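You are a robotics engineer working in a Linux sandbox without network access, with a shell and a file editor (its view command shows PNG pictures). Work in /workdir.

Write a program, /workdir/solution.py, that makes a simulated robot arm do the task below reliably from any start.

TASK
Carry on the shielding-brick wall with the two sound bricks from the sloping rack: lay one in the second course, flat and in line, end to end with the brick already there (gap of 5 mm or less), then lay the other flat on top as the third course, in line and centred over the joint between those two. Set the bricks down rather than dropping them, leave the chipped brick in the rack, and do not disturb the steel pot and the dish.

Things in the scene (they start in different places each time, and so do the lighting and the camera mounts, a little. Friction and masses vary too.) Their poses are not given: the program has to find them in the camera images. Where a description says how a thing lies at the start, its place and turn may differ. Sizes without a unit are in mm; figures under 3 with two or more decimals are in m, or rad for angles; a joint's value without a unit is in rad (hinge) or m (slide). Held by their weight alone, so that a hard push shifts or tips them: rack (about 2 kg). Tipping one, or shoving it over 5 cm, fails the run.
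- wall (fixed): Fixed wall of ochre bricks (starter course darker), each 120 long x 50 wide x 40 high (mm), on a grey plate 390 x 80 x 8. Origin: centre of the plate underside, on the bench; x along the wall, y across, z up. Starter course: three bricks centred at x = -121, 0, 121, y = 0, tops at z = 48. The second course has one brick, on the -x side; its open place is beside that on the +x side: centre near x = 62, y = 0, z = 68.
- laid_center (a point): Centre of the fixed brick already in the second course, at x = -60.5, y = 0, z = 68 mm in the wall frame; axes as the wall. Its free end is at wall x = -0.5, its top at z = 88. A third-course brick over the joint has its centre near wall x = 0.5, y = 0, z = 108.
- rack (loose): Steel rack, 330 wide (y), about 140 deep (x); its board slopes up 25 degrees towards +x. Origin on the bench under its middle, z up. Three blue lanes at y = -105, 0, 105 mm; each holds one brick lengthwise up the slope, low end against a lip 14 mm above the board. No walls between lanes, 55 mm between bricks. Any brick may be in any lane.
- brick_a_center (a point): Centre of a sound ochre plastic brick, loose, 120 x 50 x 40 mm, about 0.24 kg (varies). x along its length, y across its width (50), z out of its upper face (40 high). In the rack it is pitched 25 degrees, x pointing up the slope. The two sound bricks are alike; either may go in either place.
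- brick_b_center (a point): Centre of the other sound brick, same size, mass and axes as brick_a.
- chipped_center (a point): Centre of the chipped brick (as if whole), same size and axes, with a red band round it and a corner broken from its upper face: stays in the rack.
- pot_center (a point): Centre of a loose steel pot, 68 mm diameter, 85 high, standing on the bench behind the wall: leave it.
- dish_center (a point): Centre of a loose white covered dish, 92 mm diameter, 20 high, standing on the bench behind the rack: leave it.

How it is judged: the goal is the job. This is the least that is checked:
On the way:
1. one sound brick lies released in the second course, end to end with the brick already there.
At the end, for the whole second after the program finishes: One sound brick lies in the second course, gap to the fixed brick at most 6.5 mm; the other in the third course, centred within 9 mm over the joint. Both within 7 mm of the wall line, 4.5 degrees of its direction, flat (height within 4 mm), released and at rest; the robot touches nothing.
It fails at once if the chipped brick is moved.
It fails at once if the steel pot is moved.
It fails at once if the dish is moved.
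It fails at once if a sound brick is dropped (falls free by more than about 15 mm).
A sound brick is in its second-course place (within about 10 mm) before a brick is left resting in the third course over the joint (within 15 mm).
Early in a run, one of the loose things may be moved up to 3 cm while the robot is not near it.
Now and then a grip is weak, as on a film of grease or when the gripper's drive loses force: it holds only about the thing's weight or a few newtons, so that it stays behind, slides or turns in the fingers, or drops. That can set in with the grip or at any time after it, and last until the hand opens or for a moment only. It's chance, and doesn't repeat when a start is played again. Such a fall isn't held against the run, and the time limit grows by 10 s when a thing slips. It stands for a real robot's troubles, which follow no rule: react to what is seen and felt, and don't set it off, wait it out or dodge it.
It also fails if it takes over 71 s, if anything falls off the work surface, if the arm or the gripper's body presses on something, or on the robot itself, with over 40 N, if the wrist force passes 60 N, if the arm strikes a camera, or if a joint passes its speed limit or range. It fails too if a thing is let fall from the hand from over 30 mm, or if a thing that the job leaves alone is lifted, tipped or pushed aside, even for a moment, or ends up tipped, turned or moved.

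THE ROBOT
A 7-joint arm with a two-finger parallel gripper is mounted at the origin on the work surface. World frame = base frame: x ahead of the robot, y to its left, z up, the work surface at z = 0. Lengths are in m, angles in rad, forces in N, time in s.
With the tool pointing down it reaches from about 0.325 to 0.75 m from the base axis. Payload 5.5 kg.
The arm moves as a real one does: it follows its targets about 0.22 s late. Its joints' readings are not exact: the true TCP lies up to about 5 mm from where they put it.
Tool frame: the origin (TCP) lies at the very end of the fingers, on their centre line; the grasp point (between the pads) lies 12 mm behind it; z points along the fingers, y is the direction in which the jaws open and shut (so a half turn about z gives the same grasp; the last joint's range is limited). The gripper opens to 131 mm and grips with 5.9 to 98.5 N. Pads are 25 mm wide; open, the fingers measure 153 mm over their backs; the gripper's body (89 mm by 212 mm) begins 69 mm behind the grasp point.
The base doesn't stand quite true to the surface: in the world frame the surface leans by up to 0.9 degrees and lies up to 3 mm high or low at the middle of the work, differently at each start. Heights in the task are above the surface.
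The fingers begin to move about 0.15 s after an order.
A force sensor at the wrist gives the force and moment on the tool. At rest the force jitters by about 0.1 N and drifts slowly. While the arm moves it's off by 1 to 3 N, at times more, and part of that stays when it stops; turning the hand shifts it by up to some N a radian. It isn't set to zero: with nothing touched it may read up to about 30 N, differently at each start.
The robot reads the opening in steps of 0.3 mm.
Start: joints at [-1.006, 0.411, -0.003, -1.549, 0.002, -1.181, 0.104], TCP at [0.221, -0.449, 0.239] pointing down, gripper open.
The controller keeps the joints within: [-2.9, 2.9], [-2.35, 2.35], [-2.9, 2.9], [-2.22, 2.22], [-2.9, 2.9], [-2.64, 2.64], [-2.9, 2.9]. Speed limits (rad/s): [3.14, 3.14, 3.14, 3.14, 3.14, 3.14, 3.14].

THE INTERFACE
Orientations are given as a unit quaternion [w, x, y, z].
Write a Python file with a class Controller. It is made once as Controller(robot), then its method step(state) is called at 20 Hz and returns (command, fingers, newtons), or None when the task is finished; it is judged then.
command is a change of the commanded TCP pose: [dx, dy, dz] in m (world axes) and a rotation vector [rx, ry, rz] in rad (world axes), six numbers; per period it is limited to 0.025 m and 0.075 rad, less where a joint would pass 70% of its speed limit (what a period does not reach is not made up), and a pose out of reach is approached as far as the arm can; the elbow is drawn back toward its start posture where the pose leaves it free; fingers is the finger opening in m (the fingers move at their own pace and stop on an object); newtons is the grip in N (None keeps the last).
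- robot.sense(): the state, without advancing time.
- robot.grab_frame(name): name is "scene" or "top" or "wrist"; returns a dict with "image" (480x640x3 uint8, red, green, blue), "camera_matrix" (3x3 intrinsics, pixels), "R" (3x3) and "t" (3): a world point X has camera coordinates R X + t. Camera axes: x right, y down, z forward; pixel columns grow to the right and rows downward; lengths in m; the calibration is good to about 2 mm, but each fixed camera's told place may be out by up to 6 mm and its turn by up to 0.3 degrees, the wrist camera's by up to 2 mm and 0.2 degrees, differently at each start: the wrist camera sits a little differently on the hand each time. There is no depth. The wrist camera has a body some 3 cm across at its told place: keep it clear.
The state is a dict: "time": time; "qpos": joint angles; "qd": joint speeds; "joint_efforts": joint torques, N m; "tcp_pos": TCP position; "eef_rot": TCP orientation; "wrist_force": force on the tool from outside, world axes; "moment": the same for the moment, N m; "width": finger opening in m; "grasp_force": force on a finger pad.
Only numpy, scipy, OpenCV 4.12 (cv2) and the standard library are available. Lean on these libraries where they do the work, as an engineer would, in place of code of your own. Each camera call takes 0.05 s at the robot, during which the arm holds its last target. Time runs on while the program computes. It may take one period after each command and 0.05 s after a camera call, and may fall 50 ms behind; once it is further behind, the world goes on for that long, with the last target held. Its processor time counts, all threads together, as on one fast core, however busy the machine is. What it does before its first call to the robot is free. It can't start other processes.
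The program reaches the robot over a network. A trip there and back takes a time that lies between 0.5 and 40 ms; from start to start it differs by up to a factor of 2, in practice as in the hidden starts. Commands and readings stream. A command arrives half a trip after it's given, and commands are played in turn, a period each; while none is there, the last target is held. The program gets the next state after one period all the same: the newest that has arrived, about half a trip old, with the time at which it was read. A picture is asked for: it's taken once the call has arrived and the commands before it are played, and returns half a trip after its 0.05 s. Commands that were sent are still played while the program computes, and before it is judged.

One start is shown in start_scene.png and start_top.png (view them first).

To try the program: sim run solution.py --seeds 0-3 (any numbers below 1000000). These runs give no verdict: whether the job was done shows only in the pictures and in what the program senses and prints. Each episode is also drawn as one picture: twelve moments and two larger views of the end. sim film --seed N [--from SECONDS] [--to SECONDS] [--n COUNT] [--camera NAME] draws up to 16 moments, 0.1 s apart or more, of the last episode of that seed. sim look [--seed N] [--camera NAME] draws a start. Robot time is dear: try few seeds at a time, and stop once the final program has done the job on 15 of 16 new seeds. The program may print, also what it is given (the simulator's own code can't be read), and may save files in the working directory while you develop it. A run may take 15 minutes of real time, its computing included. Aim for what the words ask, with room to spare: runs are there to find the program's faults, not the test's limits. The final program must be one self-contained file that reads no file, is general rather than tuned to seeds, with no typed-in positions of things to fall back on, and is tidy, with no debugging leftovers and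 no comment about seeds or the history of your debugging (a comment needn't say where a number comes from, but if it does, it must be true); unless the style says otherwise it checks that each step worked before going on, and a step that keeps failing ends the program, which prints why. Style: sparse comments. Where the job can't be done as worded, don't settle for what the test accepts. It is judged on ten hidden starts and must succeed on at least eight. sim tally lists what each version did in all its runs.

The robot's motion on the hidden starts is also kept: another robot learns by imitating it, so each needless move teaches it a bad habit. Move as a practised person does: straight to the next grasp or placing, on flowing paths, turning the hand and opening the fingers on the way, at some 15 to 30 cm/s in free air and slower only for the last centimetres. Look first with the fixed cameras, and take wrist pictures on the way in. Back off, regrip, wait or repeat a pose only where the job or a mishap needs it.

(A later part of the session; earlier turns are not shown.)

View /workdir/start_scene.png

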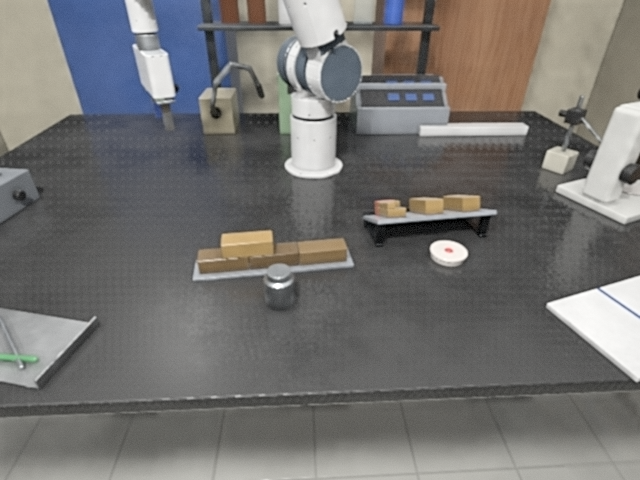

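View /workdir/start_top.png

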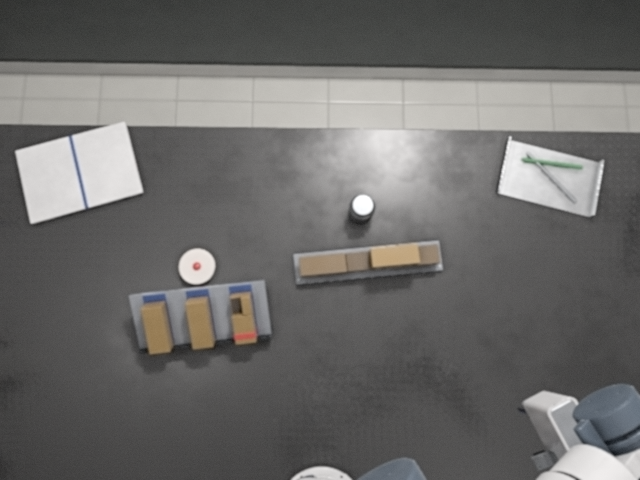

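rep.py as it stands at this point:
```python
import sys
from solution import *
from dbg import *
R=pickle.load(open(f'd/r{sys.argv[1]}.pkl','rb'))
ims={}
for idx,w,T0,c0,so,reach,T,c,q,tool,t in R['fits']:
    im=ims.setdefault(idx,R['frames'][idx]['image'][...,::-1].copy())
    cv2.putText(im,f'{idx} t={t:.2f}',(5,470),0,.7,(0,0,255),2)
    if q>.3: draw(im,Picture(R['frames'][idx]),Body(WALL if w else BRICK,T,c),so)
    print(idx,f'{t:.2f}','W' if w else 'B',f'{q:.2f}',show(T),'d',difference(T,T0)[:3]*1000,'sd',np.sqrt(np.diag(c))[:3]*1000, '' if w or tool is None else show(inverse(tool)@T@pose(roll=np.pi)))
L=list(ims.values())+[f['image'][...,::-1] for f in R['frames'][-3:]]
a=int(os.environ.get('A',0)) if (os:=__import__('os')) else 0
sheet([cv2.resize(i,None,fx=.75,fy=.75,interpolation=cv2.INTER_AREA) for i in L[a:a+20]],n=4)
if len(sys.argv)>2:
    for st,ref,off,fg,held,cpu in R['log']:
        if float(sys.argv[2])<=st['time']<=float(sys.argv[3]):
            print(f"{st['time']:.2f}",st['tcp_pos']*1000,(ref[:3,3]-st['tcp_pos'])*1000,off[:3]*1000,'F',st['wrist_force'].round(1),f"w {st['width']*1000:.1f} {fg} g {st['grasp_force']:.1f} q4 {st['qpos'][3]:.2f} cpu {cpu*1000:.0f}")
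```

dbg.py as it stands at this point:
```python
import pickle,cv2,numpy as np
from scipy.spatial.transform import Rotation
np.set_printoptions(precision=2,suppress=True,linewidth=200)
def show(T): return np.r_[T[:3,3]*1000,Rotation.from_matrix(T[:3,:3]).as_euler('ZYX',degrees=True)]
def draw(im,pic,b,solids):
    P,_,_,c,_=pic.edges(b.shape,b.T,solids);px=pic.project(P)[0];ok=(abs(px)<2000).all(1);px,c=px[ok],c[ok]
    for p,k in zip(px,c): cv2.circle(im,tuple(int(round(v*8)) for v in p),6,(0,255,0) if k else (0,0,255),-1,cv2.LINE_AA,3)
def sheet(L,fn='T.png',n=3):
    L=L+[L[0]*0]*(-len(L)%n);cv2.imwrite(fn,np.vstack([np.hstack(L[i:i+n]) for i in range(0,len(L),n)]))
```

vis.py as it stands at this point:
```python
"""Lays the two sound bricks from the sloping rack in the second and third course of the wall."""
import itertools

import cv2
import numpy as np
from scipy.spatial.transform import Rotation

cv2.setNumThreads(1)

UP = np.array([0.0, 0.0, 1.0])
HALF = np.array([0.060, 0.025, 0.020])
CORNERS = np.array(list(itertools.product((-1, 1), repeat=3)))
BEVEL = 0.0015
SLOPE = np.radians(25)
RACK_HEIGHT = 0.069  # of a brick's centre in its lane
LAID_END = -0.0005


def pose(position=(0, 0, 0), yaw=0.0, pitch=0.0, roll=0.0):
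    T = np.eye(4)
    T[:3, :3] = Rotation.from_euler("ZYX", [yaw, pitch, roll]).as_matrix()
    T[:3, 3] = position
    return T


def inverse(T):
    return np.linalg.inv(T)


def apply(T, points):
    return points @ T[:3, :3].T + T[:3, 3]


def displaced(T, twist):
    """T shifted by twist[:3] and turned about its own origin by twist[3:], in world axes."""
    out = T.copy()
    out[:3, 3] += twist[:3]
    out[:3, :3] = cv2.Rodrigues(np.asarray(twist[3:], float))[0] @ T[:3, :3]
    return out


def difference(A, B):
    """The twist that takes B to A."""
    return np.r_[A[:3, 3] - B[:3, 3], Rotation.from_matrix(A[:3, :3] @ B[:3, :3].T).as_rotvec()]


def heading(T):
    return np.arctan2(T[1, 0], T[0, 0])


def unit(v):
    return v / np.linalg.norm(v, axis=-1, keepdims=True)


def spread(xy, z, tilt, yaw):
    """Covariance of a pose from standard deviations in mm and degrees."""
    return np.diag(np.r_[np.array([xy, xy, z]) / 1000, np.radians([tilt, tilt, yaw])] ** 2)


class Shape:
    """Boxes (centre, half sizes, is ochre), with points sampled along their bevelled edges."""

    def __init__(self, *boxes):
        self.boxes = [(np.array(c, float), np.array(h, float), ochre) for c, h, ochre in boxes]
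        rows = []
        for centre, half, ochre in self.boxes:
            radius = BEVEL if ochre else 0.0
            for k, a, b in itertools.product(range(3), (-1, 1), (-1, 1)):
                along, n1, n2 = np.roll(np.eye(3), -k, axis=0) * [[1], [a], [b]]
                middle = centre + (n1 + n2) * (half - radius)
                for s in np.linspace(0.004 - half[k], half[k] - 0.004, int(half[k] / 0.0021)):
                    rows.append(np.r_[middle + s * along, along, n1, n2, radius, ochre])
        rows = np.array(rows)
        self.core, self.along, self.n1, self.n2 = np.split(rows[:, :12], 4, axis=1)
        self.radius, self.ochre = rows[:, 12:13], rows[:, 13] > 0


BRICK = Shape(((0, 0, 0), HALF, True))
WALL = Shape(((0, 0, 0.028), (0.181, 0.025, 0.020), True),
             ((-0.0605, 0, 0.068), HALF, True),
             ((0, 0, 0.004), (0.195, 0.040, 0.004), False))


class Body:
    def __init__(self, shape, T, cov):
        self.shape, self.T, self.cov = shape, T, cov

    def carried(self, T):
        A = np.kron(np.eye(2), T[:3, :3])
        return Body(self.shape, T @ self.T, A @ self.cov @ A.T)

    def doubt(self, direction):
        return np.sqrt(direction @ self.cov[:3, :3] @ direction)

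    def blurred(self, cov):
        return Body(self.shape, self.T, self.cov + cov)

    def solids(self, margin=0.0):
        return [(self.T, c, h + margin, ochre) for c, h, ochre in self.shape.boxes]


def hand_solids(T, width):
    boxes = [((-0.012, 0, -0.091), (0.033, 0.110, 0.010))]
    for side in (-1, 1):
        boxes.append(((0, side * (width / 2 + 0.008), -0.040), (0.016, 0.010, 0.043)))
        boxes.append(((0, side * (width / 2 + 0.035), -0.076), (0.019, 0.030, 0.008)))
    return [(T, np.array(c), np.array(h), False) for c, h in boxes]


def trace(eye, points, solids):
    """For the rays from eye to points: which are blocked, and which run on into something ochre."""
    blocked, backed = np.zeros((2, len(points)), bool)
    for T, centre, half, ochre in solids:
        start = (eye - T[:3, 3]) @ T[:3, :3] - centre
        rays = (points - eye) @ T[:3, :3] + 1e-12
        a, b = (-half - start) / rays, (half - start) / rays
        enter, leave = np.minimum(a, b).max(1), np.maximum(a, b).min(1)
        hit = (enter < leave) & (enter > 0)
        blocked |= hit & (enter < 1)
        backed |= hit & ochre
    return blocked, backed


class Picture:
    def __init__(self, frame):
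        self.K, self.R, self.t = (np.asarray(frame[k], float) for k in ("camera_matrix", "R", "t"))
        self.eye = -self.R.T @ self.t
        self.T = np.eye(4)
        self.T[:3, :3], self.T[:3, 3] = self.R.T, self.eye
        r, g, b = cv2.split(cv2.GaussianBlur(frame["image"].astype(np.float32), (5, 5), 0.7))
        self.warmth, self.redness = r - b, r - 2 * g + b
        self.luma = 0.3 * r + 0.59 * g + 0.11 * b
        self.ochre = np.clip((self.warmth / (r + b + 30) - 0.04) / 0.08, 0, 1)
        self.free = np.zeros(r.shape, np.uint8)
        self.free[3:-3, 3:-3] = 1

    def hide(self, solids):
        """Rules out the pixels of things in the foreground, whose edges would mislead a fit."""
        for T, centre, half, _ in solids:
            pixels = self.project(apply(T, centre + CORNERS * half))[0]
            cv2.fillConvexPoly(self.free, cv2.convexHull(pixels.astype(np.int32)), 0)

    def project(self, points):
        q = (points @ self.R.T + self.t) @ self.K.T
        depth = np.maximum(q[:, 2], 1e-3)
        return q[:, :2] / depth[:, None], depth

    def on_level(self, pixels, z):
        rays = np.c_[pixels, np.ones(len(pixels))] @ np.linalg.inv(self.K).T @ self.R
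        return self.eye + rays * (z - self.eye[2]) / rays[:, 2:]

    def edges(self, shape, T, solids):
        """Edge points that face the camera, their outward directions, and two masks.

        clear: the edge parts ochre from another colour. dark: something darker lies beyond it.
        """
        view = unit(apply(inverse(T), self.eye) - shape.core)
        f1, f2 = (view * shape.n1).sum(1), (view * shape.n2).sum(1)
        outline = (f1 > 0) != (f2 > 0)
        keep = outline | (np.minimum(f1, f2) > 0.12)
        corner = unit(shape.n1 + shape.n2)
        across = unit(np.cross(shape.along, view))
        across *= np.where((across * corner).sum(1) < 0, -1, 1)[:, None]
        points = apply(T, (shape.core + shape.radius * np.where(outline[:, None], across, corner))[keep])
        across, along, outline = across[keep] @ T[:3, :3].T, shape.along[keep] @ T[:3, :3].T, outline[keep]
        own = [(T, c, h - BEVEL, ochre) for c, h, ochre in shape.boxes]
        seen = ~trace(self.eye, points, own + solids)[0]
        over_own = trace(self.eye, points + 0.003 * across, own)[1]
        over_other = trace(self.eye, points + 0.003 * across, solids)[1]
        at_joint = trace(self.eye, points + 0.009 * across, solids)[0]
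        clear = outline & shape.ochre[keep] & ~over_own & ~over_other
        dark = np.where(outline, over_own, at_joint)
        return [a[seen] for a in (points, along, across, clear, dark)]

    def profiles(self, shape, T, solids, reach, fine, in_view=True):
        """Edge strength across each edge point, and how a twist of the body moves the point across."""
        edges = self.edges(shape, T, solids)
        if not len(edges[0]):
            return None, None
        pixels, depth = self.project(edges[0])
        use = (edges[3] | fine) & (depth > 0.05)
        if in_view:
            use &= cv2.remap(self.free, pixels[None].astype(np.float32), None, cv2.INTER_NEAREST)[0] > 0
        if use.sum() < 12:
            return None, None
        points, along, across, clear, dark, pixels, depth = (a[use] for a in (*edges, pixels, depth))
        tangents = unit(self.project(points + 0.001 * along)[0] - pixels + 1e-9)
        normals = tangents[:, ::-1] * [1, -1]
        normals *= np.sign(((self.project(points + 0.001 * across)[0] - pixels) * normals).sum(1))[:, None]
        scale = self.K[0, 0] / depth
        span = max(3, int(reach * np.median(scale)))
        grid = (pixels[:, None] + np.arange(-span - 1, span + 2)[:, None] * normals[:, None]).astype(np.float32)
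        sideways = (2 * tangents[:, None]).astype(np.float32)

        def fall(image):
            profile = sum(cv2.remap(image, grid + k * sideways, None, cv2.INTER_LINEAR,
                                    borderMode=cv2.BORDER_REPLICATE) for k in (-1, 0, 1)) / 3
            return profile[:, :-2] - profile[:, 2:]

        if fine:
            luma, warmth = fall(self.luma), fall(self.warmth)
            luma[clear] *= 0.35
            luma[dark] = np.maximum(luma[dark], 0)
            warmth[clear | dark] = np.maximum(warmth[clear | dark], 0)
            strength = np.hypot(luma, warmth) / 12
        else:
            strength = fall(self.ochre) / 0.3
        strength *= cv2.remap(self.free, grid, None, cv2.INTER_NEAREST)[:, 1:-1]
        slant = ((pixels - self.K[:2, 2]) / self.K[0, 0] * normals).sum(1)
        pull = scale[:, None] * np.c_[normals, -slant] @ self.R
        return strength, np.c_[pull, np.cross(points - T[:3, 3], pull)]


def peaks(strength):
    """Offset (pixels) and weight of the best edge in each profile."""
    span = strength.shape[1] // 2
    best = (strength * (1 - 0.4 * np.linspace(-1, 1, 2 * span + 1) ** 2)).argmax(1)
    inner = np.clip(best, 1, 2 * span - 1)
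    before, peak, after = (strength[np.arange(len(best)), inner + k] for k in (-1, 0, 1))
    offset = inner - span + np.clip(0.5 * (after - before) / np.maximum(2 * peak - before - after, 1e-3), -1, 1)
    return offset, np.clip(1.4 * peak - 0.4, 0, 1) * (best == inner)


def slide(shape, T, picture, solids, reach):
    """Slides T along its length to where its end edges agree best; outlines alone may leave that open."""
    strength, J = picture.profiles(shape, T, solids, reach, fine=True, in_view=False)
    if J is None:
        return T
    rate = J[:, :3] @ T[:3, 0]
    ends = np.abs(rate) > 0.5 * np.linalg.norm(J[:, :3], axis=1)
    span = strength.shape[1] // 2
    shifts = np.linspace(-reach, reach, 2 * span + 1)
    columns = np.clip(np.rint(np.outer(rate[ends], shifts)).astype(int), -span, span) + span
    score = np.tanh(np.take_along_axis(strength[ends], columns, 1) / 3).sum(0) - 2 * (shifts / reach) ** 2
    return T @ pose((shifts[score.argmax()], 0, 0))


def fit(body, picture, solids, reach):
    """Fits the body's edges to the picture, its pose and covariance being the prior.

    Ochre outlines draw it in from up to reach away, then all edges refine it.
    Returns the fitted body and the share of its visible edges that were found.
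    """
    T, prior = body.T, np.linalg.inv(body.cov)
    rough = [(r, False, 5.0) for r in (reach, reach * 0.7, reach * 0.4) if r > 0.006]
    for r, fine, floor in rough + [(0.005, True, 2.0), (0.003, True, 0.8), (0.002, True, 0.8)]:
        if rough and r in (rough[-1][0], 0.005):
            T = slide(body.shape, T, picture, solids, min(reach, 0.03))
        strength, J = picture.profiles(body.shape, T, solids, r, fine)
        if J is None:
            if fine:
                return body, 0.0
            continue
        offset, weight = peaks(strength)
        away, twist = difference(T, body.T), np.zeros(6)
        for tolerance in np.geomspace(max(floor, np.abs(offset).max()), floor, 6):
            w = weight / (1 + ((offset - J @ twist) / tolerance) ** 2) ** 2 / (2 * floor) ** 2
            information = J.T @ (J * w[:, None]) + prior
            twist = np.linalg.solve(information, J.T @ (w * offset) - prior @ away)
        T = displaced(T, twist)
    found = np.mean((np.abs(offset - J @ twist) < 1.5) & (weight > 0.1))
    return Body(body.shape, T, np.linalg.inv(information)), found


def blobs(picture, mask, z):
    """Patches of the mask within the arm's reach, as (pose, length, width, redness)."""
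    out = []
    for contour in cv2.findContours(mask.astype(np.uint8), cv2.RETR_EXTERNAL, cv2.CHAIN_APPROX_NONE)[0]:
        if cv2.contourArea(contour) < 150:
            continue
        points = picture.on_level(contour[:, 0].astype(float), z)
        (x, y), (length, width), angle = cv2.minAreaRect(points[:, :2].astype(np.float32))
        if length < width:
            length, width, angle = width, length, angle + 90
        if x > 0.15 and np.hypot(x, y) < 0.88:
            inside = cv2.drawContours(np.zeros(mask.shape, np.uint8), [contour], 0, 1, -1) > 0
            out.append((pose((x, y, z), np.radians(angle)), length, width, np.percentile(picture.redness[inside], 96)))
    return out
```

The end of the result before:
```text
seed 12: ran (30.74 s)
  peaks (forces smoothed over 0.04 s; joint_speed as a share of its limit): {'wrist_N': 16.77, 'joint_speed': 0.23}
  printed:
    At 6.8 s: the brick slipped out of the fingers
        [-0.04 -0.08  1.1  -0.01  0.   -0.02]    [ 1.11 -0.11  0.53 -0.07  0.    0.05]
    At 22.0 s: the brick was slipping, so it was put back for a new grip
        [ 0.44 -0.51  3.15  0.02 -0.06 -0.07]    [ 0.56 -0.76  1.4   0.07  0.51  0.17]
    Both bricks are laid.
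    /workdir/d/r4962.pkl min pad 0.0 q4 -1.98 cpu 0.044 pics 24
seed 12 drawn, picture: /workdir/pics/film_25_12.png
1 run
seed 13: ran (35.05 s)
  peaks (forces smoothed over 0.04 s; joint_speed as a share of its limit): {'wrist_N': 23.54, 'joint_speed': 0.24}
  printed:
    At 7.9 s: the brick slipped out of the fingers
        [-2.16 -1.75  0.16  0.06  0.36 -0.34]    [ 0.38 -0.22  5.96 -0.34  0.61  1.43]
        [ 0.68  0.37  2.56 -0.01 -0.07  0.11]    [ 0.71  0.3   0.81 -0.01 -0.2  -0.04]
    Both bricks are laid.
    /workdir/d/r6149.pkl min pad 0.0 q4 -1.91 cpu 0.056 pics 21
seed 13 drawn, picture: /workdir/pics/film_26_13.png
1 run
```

```bash
cd /workdir; python3 rep.py 4962 | cut -c1-190; cp T.png T2.png;  python3 rep.py 6149 | cut -c1-190
```

View /workdir/T.png

View /workdir/pics/film_26_13.png

```text
1 0.00 W 0.91 [ 489.25 -199.82   -0.19   81.76    0.02   -0.06] d [ 0.   -5.29 -0.19] sd [0.29 0.53 0.96] 
2 2.90 B 0.91 [571.07 111.26  67.51 -34.04 -25.87  -0.23] d [-0.88 -4.99 -1.49] sd [0.29 0.32 1.34] [-20.63 -34.14  89.77  -1.67  14.22  -0.21]
3 3.41 B 0.95 [570.69 111.01  68.43 -33.9  -26.03  -0.11] d [-0.37 -0.26  0.91] sd [0.19 0.34 1.44] [-17.19   4.51  69.37  -0.19  13.31  -0.18]
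4 5.01 B 0.41 [572.76 107.92 127.3  -34.51 -26.26  -0.22] d [2.27 1.68 3.78] sd [0.56 0.43 1.08] [  3.24  -2.65 -11.48   0.11  13.11   0.13]
4 5.01 B 0.56 [564.17 114.12 118.77 -34.33 -22.01  -0.39] d [-7.05  8.42 -0.85] sd [ 1.25  0.81 10.01] [-9.02 -2.94 -5.59 -0.09  8.87 -0.  ]
5 6.81 B 0.99 [570.46 110.31  66.97 -34.03 -26.75   0.6 ] d [-0.23 -0.69 -1.46] sd [0.39 0.77 4.23] [-44.81  -2.86  93.69   0.58   8.85   0.81]
5 6.91 B 1.00 [570.48 110.27  66.72 -34.04 -26.8    0.68] d [ 0.02 -0.04 -0.24] sd [0.39 0.77 4.22] [-44.85  -2.83  93.93   0.58   8.9    0.89]
6 7.96 B 0.97 [570.43 110.34  67.91 -33.85 -26.58   0.65] d [-0.05  0.07  1.19] sd [0.28 0.53 2.68] [-25.74  -0.77  80.22  -0.09  11.94   0.3 ]
7 8.46 B 0.99 [570.41 110.37  68.54 -33.82 -26.56   0.48] d [-0.02  0.02  0.63] sd [0.24 0.46 2.26] [-19.84   0.65  73.43  -0.11  12.84  -0.09]
8 11.32 B 0.88 [569.91 107.17 124.14 -34.29 -26.37   0.27] d [1.05 0.65 0.9 ] sd [0.19 0.29 0.86] [ 1.7  -1.13 -9.65  0.03 12.89  0.03]
9 12.42 B 0.78 [514.25 -84.38 163.42 -86.03  -5.46   2.7 ] d [-0.03  0.03 -0.4 ] sd [0.2  0.18 0.84] [ 1.72 -1.08 -9.25  0.02 13.21  0.  ]
9 12.42 W 0.96 [ 488.78 -199.76   -1.28   81.66    0.05    0.02] d [-0.47  0.06 -1.09] sd [ 1.57 10.53  1.26] 
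10 12.82 B 0.78 [ 501.04 -126.16  157.54  -97.21   -0.36    0.51] d [-0.06 -0.16  0.03] sd [0.19 0.22 0.76] [ 1.87 -1.04 -9.32  0.03 12.73  0.01]
10 12.82 W 0.80 [ 488.99 -202.08   -0.7    81.59    0.07   -0.17] d [ 0.21 -2.32  0.59] sd [0.22 0.84 1.17] 
11 13.62 B 0.84 [ 498.51 -134.67   86.48  -98.5     0.84    0.1 ] d [ 0.   -0.19  0.41] sd [0.19 0.23 0.77] [ 1.97 -1.08 -9.76  0.05 11.9   0.03]
11 13.62 W 0.96 [ 488.91 -201.52   -1.67   81.45   -0.07   -0.38] d [-0.08  0.55 -0.98] sd [0.21 0.8  0.82] 
12 15.37 B 0.98 [ 497.32 -141.8    66.93  -98.62    0.08    0.43] d [-0.2  -1.13 -0.58] sd [0.34 0.46 0.71] [ 6.39 -4.33  3.12  0.08 11.96  0.47]
13 17.07 B 0.84 [629.23 198.66  68.62 -34.07 -25.05  -0.16] d [0.21 0.79 0.19] sd [0.28 0.31 1.39] [-26.38 -30.09  81.96  -6.39  15.04  -0.67]
14 17.57 B 1.00 [629.06 198.48  69.35 -34.   -24.52   0.02] d [-0.16 -0.18  0.73] sd [0.2  0.33 1.48] [-14.49   1.04  66.38  -0.03  12.65  -0.07]
15 19.18 B 0.69 [627.96 196.46 122.67 -34.37 -23.75  -0.14] d [-0.22  1.59 -0.6 ] sd [0.35 0.3  2.16] [-0.13 -1.19 -8.62  0.03 12.21  0.01]
15 19.18 B 1.00 [629.31 195.56 112.62 -34.4  -24.58  -0.12] d [ 0.47  1.15 -6.73] sd [0.2  0.29 0.99] [-0.55 -1.24  1.55  0.06 13.04  0.03]
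16 19.57 B 0.96 [624.59 177.7  146.14 -38.04 -23.3    1.15] d [-0.02  0.04  0.1 ] sd [0.18 0.23 0.87] [-0.57 -1.26  1.45  0.11 12.97  0.05]
17 20.27 B 0.98 [630.91 196.72  93.29 -34.03 -24.47  -0.04] d [0.04 0.01 0.01] sd [0.17 0.24 0.82] [-0.55 -1.29  1.44  0.14 13.03  0.05]
18 23.03 B 1.00 [628.59 197.98  69.09 -34.12 -24.25   0.22] d [-0.47 -0.5  -0.26] sd [0.21 0.43 2.27] [-19.58   0.97  82.98   0.06  12.72   0.02]
19 23.53 B 0.99 [628.59 197.78  69.09 -34.04 -24.26   0.19] d [ 0.   -0.2   0.01] sd [0.19 0.41 1.96] [-14.21   1.03  65.98  -0.03  12.88   0.06]
20 25.13 B 0.96 [627.36 194.08 123.35 -34.26 -24.6   -0.19] d [0.97 0.81 1.17] sd [0.18 0.26 0.8 ] [  1.44  -1.21 -10.56   0.07  13.29   0.04]
21 26.63 B 0.92 [ 510.29 -145.67  162.39  -89.63   -3.63    2.29] d [ 0.01 -0.17  0.16] sd [0.19 0.19 0.75] [  1.58  -1.23 -10.74   0.12  13.21   0.04]
21 26.63 W 0.99 [ 489.15 -201.59   -1.91   81.46   -0.05   -0.42] d [ 0.24 -0.06 -0.24] sd [0.2  0.77 1.02] 
22 27.43 B 0.86 [ 488.78 -199.95  124.06  -98.66    0.05    0.32] d [ 0.15 -0.06  0.28] sd [0.2  0.24 0.79] [  1.56  -1.38 -11.02   0.15  13.25   0.03]
22 27.43 W 1.00 [ 490.13 -201.87   -1.44   81.56    0.02   -0.47] d [ 0.98 -0.28  0.47] sd [0.24 1.21 1.02] 
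23 28.83 B 0.84 [ 488.48 -201.61  107.95  -98.37    0.48    0.64] d [-0.25 -0.08 -1.75] sd [0.22 0.26 0.59] [ 6.19 -4.36  3.34  0.06 12.79  0.64]
1 0.00 W 0.99 [ 457.93 -130.6     0.06   84.     -0.04   -0.04] d [-0.81 -2.46  0.06] sd [0.24 0.56 0.97] 
2 3.20 B 0.98 [638.87 144.51  68.37 -11.1  -24.06   0.03] d [-8.57 -7.53 -0.63] sd [0.27 0.22 1.03] [-15.34 -18.9   88.    -1.63  12.15   0.42]
3 3.71 B 0.96 [638.52 144.13  68.18 -11.06 -23.85   0.03] d [-0.35 -0.38 -0.19] sd [0.23 0.28 1.44] [-23.17   4.65  70.37   0.16  11.83   0.13]
4 5.31 B 0.88 [639.2  139.62 125.43 -11.56 -23.84  -0.31] d [ 0.09 -0.17  2.06] sd [0.2  0.25 0.87] [ 2.14  0.17 -9.65  0.03 12.91  0.06]
5 7.91 B 0.00 [638.52 144.13  68.18 -11.06 -23.85   0.03] d [0. 0. 0.] sd [20. 20. 15.] [-161.44 -157.73  140.98  -84.02   24.26  -12.49]
5 8.01 B 0.00 [638.52 144.13  68.18 -11.06 -23.85   0.03] d [0. 0. 0.] sd [20. 20. 15.] [-161.44 -157.73  140.98  -84.02   24.26  -12.49]
5 8.06 B 0.22 [508.36  45.64  29.57 -70.8   -3.99  -3.74] d [-18.12  39.86   9.57] sd [ 1.37  5.82 14.3 ] [-57.66 -26.87 156.52 -19.97  14.27  -8.83]
5 8.11 B 0.23 [522.16  44.33  20.54 -76.78   0.58  -7.22] d [13.8  -1.31 -9.03] sd [1.45 2.42 8.24] [-54.56 -40.47 165.43 -13.51  10.18 -11.11]
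7 13.62 B 0.91 [559.17  31.96  18.05  55.35   1.08   1.08] d [-11.15  -3.14  -1.95] sd [0.22 0.48 1.25] [ 25.13  -5.6  131.46  -0.18  11.68   1.09]
7 13.72 B 0.92 [558.87  31.29  16.48  55.22   2.01   1.6 ] d [-0.3  -0.68 -1.57] sd [0.3  0.65 1.62] [ 24.77  -5.46 133.15  -0.04  10.75   1.64]
8 14.77 B 0.92 [558.73  30.66  15.3   55.1    2.75   1.8 ] d [-0.14 -0.63 -1.19] sd [0.23 0.47 1.19] [ 33.46   2.13 126.36   0.2   11.85   0.54]
9 15.27 B 0.89 [558.81  30.81  15.54  55.03   2.74   1.86] d [0.08 0.16 0.24] sd [0.22 0.45 1.08] [ 36.15   4.09 120.3    0.1   12.64   0.19]
10 19.27 B 0.90 [560.63  30.88 129.23  54.17   1.42   1.61] d [0.59 1.23 4.22] sd [0.19 0.33 0.86] [  1.81  -0.35 -13.68   0.09  14.47   0.09]
11 21.68 B 0.83 [476.6  -50.65 165.61 -82.13  -1.27  -0.1 ] d [ 0.01 -0.05  0.27] sd [0.25 0.21 0.79] [  1.79  -0.35 -13.95   0.11  14.67   0.08]
11 21.68 W 0.80 [ 444.2  -133.01   -3.39   84.01   -0.01    0.74] d [-13.73  -2.41  -3.45] sd [0.32 0.65 1.05] 
12 22.07 B 1.00 [465.28 -60.44 159.5  -94.7   -1.99   0.05] d [ 0.02  0.07 -0.07] sd [0.2  0.22 0.74] [  1.74  -0.37 -13.87   0.06  15.19   0.06]
12 22.07 W 0.77 [ 445.03 -132.74   -2.35   83.98   -0.      0.71] d [0.83 0.27 1.04] sd [0.23 0.77 1.12] 
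13 22.88 B 0.53 [452.11 -66.83  83.38 -96.18  -0.31  -0.92] d [-0.03 -0.25 -0.17] sd [0.26 0.34 0.89] [  2.03  -0.38 -13.77   0.03  15.53   0.03]
13 22.88 B 0.62 [452.06 -67.07  81.44 -96.19  -1.93  -0.88] d [-0.12 -1.54  1.75] sd [0.27 0.34 1.12] [  2.77  -0.39 -11.96   0.07  17.15   0.08]
13 22.88 W 0.83 [ 445.28 -136.95   -0.88   84.1     0.13    0.77] d [ 0.25 -4.2   1.47] sd [0.62 5.82 0.72] 
14 24.57 B 0.82 [452.34 -76.05  72.93 -96.26   0.47   0.66] d [ 1.34 -2.67  5.79] sd [0.27 0.76 1.27] [ 4.73 -3.74 -2.92  0.32 16.53  1.96]
15 26.43 B 1.00 [658.39 247.51  68.14 -11.09 -23.92  -0.28] d [-0.3  -0.44 -0.04] sd [0.29 0.25 1.23] [ -6.5  -25.84  83.96  -6.85  13.81  -0.85]
16 26.93 B 0.97 [658.09 247.23  68.81 -11.03 -23.73  -0.11] d [-0.3  -0.28  0.67] sd [0.24 0.27 1.45] [-12.06   0.2   65.73   0.    12.55   0.03]
17 28.53 B 0.94 [657.86 242.21 124.75 -11.55 -23.71  -0.33] d [ 0.08 -0.15  1.48] sd [0.2  0.25 0.8 ] [  2.66   0.14 -11.04   0.02  13.1    0.04]
18 30.08 B 0.68 [479.44 -87.56 162.08 -84.74  -3.01   1.69] d [-0.03 -0.03  0.  ] sd [0.22 0.21 0.81] [  2.69   0.17 -11.05   0.06  13.13   0.05]
18 30.08 B 0.68 [479.44 -87.59 162.16 -84.74  -2.84   1.69] d [-0.08 -0.77  4.02] sd [0.22 0.22 0.95] [  2.7    0.17 -11.14   0.06  12.96   0.05]
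18 30.08 W 0.84 [ 444.66 -132.59   -1.79   84.04    0.05    0.91] d [-0.62  4.35 -0.91] sd [0.23 1.23 0.85] 
19 30.89 B 0.50 [ 445.95 -132.14  124.5   -96.14    0.12   -1.07] d [ 0.02 -0.01  0.13] sd [0.28 0.31 0.91] [  2.66   0.16 -11.18   0.1   12.94   0.06]
19 30.89 B 0.52 [ 445.93 -132.04  124.22  -96.08   -0.48   -1.05] d [-0.02 -0.81  3.75] sd [0.29 0.32 1.08] [  2.62   0.18 -10.89   0.05  13.54   0.07]
19 30.99 B 0.40 [ 445.36 -135.76  115.81  -95.87  -10.35   -1.07] d [-0.66 -7.71  8.97] sd [0.3  0.35 1.51] [ 8.2   0.2  -3.54  0.04 23.41  0.06]
19 31.04 B 0.50 [ 445.93 -132.02  124.28  -96.07   -0.41   -1.05] d [-0.02 -0.79  3.81] sd [0.29 0.32 1.08] [  2.6    0.18 -10.94   0.04  13.47   0.06]
19 31.09 B 0.50 [ 445.91 -132.01  124.15  -96.07   -0.48   -1.05] d [-0.11 -3.96 17.31] sd [0.29 0.32 1.08] [  2.62   0.2  -10.81   0.04  13.54   0.06]
19 31.14 B 0.37 [ 445.38 -136.14  118.16  -95.91   -8.58   -1.07] d [-0.57 -4.91 -2.31] sd [0.29 0.34 1.4 ] [ 8.03  0.18 -5.91  0.04 21.64  0.06]
19 31.19 B 0.40 [ 445.36 -135.74  115.68  -95.88  -10.39   -1.07] d [-0.67 -7.69  8.84] sd [0.3  0.35 1.49] [ 8.21  0.2  -3.41  0.05 23.45  0.07]
19 31.24 B 0.37 [ 445.06 -140.73  126.37  -96.17    2.85   -1.07] d [-0.89 -9.51  5.9 ] sd [0.3  0.31 1.08] [ 10.65   0.17 -14.95   0.07  10.21   0.05]
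19 31.29 B 0.04 [ 446.06 -127.75  106.91  -96.86   34.33   -1.34] d [0.03 0.3  0.07] sd [0.32 2.55 9.75] [  2.38   0.17   6.95   0.06 -21.27   0.01]
19 31.34 B 0.26 [ 445.34 -135.97  115.43  -95.83  -13.37   -1.08] d [-0.61 -4.75 -5.04] sd [0.3  0.4  1.66] [ 8.49  0.18 -3.22  0.06 26.44  0.07]
19 31.39 B 0.23 [ 445.14 -136.57  108.85  -95.66  -22.03   -1.12] d [-0.88 -8.52  2.01] sd [0.33 0.76 2.28] [10.58  0.19  3.06  0.07 35.1   0.09]
19 31.39 W 1.00 [ 445.8  -132.76   -1.53   83.98    0.05    0.9 ] d [ 1.14 -0.17  0.27] sd [0.23 1.57 0.92] 
20 33.09 B 0.80 [ 447.89 -132.    107.26  -96.03   -0.26   -0.94] d [-0.1  -0.02 -1.75] sd [0.23 0.27 0.58] [ 6.87 -3.91  2.42  0.08 13.19  0.37]
```

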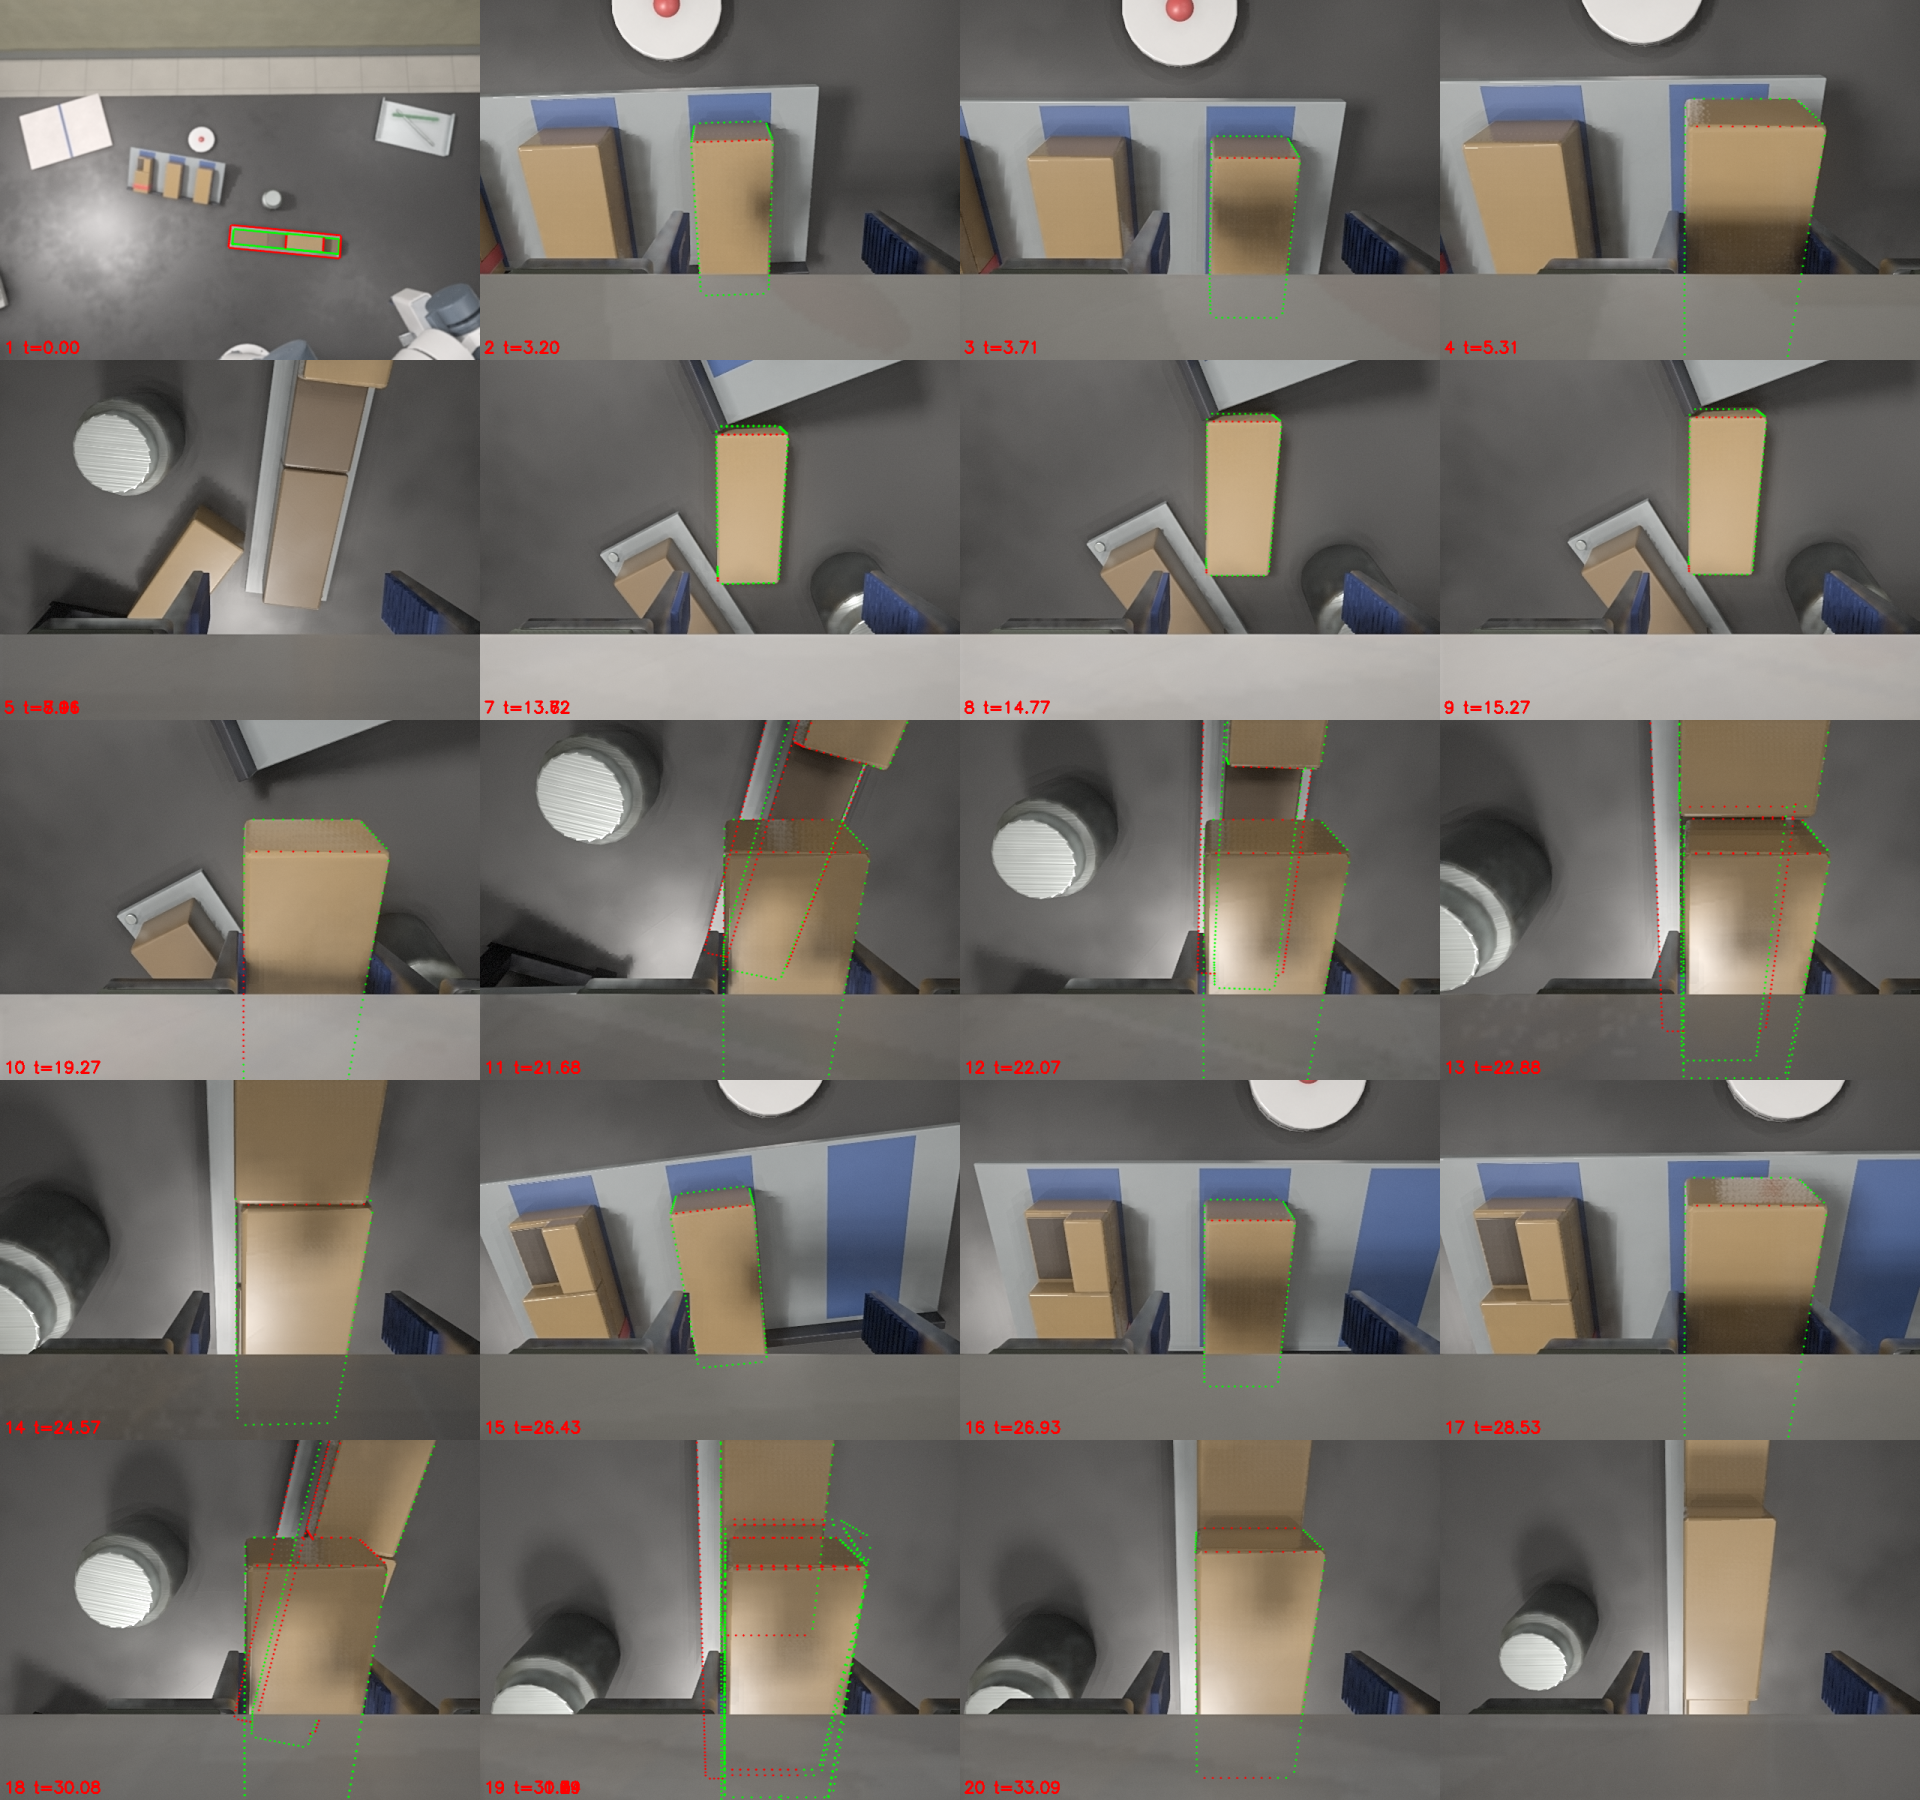

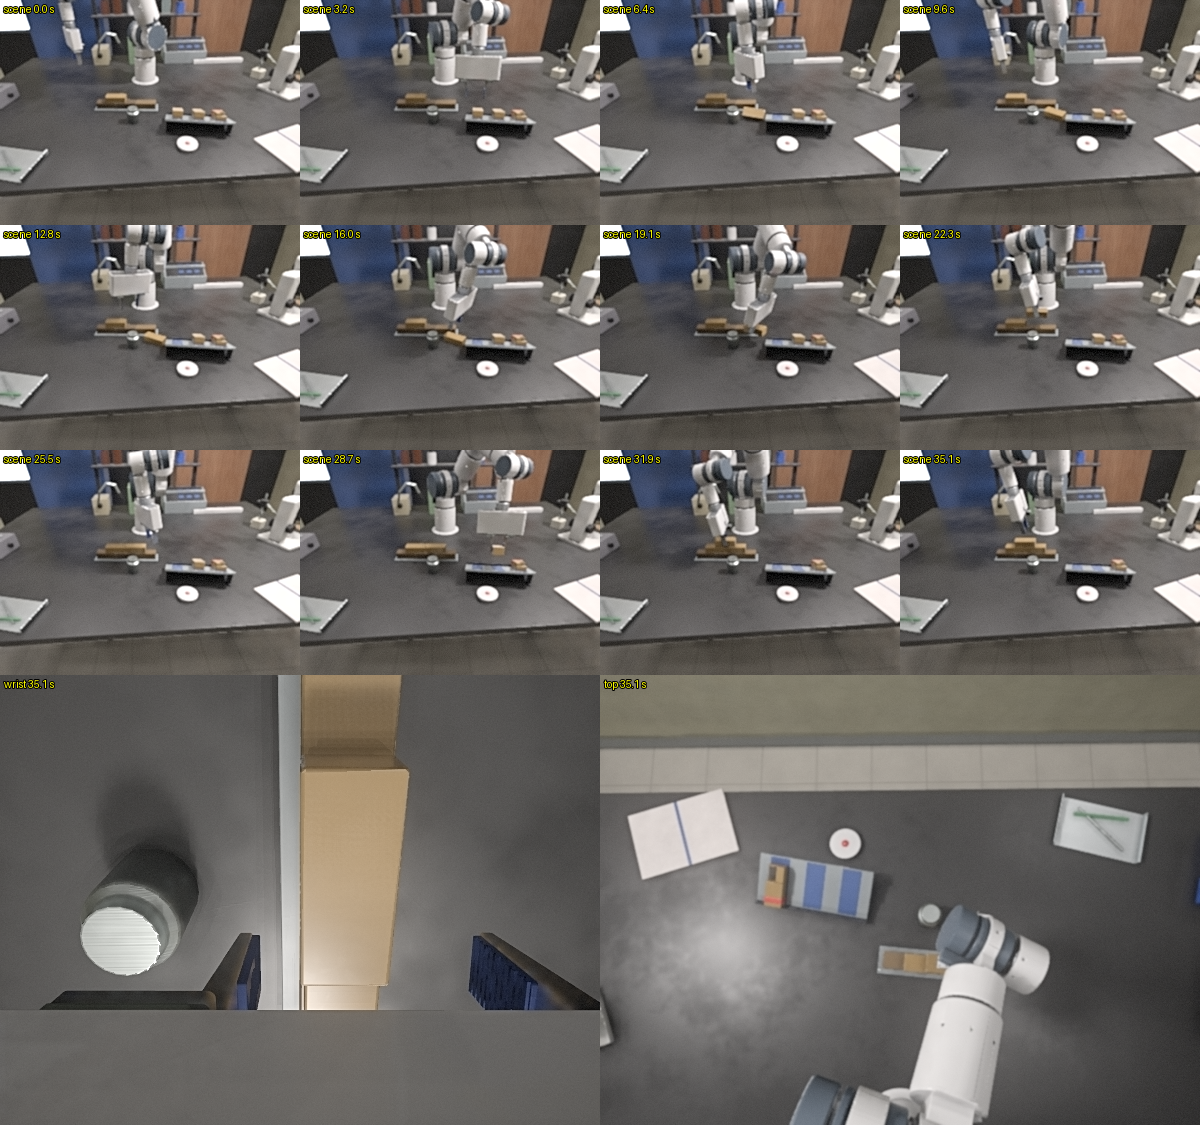

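```bash
cd /workdir; cat > bench2.py <<'E'
import sys,glob,types
from dbg import *
src=open('vis.py').read()
RS=[pickle.load(open(fn,'rb')) for fn in sorted(glob.glob('d/r*.pkl'))]
def run(name,*reps):
    s=src
    for a,b in reps: assert a in s,a; s=s.replace(a,b)
    m=types.ModuleType('m');exec(s,m.__dict__)
    out={}
    for R in RS:
        ts=np.array([l[0]['time'] for l in R['log']]);last=None;pidx=None
        for idx,w,T0,c0,so,reach,T,c,q,tool,t in R['fits']:
            if tool is None or (not w and (reach==.04 or (idx==pidx))): continue
            if idx!=pidx:
                p=m.Picture(R['frames'][idx]);p.hide(m.hand_solids(tool,R['log'][np.argmin(abs(ts-t))][0]['width']));pidx=idx
            if w: p.hide(m.Body(m.BRICK,last,0).solids(.001))
            b,f=m.fit(m.Body(m.WALL if w else m.BRICK,T0,c0),p,so,reach)
            if not w: last=b.T
            out.setdefault((w,reach),[]).append([f,(b.T[2,3]-T[2,3])*1000,np.linalg.norm(m.difference(b.T,T0)[:3])*1000])
    print(name)
    for k,v in sorted(out.items()):
        v=np.array(v);print('  ',k,len(v),'q',np.sort(v[:,0])[:5],'mean',v[:,0].mean().round(2),'dz',v[:,1].mean().round(2),v[:,1].std().round(2),'step',np.median(v[:,2]).round(2))
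run('base')
for g in (.06,.1,.15):
    run(f'graze{g}',("outline = (f1 > 0) != (f2 > 0)",f"outline = (f1 > {g}) != (f2 > {g})"),("> 0.12)",f"> {g})"))
run('graze.1 luma.6',("outline = (f1 > 0) != (f2 > 0)",f"outline = (f1 > .1) != (f2 > .1)"),("> 0.12)",f"> .1)"),("*= 0.35","*= 0.6"))
run('graze.1 thr8',("outline = (f1 > 0) != (f2 > 0)",f"outline = (f1 > .1) != (f2 > .1)"),("> 0.12)",f"> .1)"),("warmth) / 12","warmth) / 8"))
E
OPENBLAS_NUM_THREADS=1 python3 bench2.py; sim tally
```

```text
base
   (False, 0.005) 61 q [0.41 0.5  0.53 0.58 0.6 ] mean 0.83 dz 0.0 0.0 step 0.4
   (False, 0.01) 16 q [0.76 0.78 0.8  0.81 0.82] mean 0.88 dz 0.0 0.0 step 1.3
   (False, 0.02) 19 q [0.86 0.89 0.94 0.95 0.96] mean 0.97 dz 0.0 0.0 step 1.02
   (False, 0.045) 19 q [0.77 0.78 0.84 0.91 0.92] mean 0.95 dz 0.0 0.0 step 2.86
   (True, 0.005) 16 q [0.61 0.62 0.72 0.74 0.82] mean 0.88 dz 0.01 0.03 step 1.01
   (True, 0.03) 24 q [0.6  0.74 0.78 0.79 0.8 ] mean 0.89 dz -0.04 0.2 step 2.0
graze0.06
   (False, 0.005) 61 q [0.35 0.37 0.5  0.57 0.65] mean 0.83 dz -0.11 0.86 step 0.46
   (False, 0.01) 16 q [0.76 0.78 0.8  0.81 0.83] mean 0.89 dz -0.1 0.31 step 1.35
   (False, 0.02) 19 q [0.86 0.87 0.94 0.94 0.95] mean 0.96 dz 0.74 0.86 step 1.47
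   (False, 0.045) 19 q [0.69 0.78 0.84 0.85 0.91] mean 0.94 dz 0.49 1.28 step 3.16
   (True, 0.005) 16 q [0.62 0.63 0.79 0.82 0.86] mean 0.9 dz 0.01 0.16 step 0.98
   (True, 0.03) 24 q [0.68 0.75 0.83 0.83 0.86] mean 0.91 dz 0.09 0.64 step 1.95
graze0.1
   (False, 0.005) 61 q [0.35 0.37 0.5  0.57 0.65] mean 0.83 dz -0.11 0.86 step 0.46
   (False, 0.01) 16 q [0.76 0.78 0.8  0.81 0.83] mean 0.89 dz -0.1 0.31 step 1.35
   (False, 0.02) 19 q [0.86 0.87 0.94 0.94 0.95] mean 0.96 dz 0.74 0.86 step 1.47
   (False, 0.045) 19 q [0.78 0.8  0.84 0.85 0.91] mean 0.94 dz 0.81 2.31 step 4.11
   (True, 0.005) 16 q [0.62 0.66 0.81 0.82 0.84] mean 0.89 dz -0.0 0.19 step 0.98
   (True, 0.03) 24 q [0.71 0.82 0.83 0.86 0.88] mean 0.92 dz 0.09 0.95 step 1.95
graze0.15
   (False, 0.005) 61 q [0.35 0.37 0.5  0.57 0.65] mean 0.83 dz -0.11 0.86 step 0.46
   (False, 0.01) 16 q [0.76 0.78 0.8  0.81 0.83] mean 0.89 dz -0.1 0.31 step 1.35
   (False, 0.02) 19 q [0.86 0.94 0.94 0.95 0.96] mean 0.97 dz 0.73 0.84 step 1.47
   (False, 0.045) 19 q [0.78 0.84 0.85 0.88 0.91] mean 0.95 dz 1.68 3.91 step 4.58
   (True, 0.005) 16 q [0.64 0.76 0.78 0.79 0.8 ] mean 0.9 dz 0.02 0.2 step 0.94
   (True, 0.03) 24 q [0.78 0.82 0.83 0.86 0.88] mean 0.93 dz 0.03 1.02 step 1.95
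graze.1 luma.6
   (False, 0.005) 61 q [0.34 0.44 0.5  0.59 0.65] mean 0.81 dz -0.08 0.7 step 0.58
   (False, 0.01) 16 q [0.78 0.8  0.81 0.82 0.83] mean 0.88 dz -0.16 0.43 step 1.47
   (False, 0.02) 19 q [0.86 0.86 0.94 0.94 0.94] mean 0.96 dz 1.02 0.92 step 1.67
   (False, 0.045) 19 q [0.79 0.82 0.86 0.88 0.9 ] mean 0.94 dz 0.96 2.26 step 4.12
   (True, 0.005) 16 q [0.63 0.71 0.78 0.8  0.85] mean 0.9 dz -0.03 0.17 step 0.96
   (True, 0.03) 24 q [0.68 0.8  0.81 0.82 0.85] mean 0.92 dz 0.1 1.01 step 2.05
graze.1 thr8
   (False, 0.005) 61 q [0.34 0.44 0.5  0.65 0.65] mean 0.83 dz -0.1 0.82 step 0.46
   (False, 0.01) 16 q [0.78 0.81 0.81 0.83 0.84] mean 0.89 dz -0.03 0.37 step 1.32
   (False, 0.02) 19 q [0.86 0.88 0.94 0.94 0.95] mean 0.96 dz 0.74 0.85 step 1.47
   (False, 0.045) 19 q [0.78 0.8  0.89 0.9  0.9 ] mean 0.95 dz 0.78 2.29 step 4.09
   (True, 0.005) 16 q [0.65 0.76 0.81 0.83 0.85] mean 0.9 dz -0.01 0.2 step 0.98
   (True, 0.03) 24 q [0.72 0.82 0.83 0.84 0.86] mean 0.92 dz 0.1 0.9 step 2.08
version 1, probe.py: 8 runs, on seeds 0-7; peak wrist force 1 N, highest fall 0 mm, largest shift of a thing to be left alone 0 mm
version 2, probe2.py: 2 runs, on seeds 0-1; peak wrist force 1 N, highest fall 0 mm, largest shift of a thing to be left alone 0 mm
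version 3, dev.py: 2 runs, on seeds 0-1; peak wrist force 23 N, highest fall 0 mm, largest shift of a thing to be left alone 0 mm
version 4, dev.py: 6 runs, on seeds 2-7; peak wrist force 17 N, highest fall 0 mm, largest shift of a thing to be left alone 1 mm
version 5, dev.py: 6 runs, on seeds 2-3,8-11; peak wrist force 28 N, highest fall 0 mm, largest shift of a thing to be left alone 4 mm
version 6, devf.py: 1 runs, on seeds 12; peak wrist force 17 N, highest fall 0 mm, largest shift of a thing to be left alone 0 mm
version 7, devf.py: 1 runs, on seeds 13; peak wrist force 24 N, highest fall 109 mm, largest shift of a thing to be left alone 0 mm
The program as it stands hasn't run.
```

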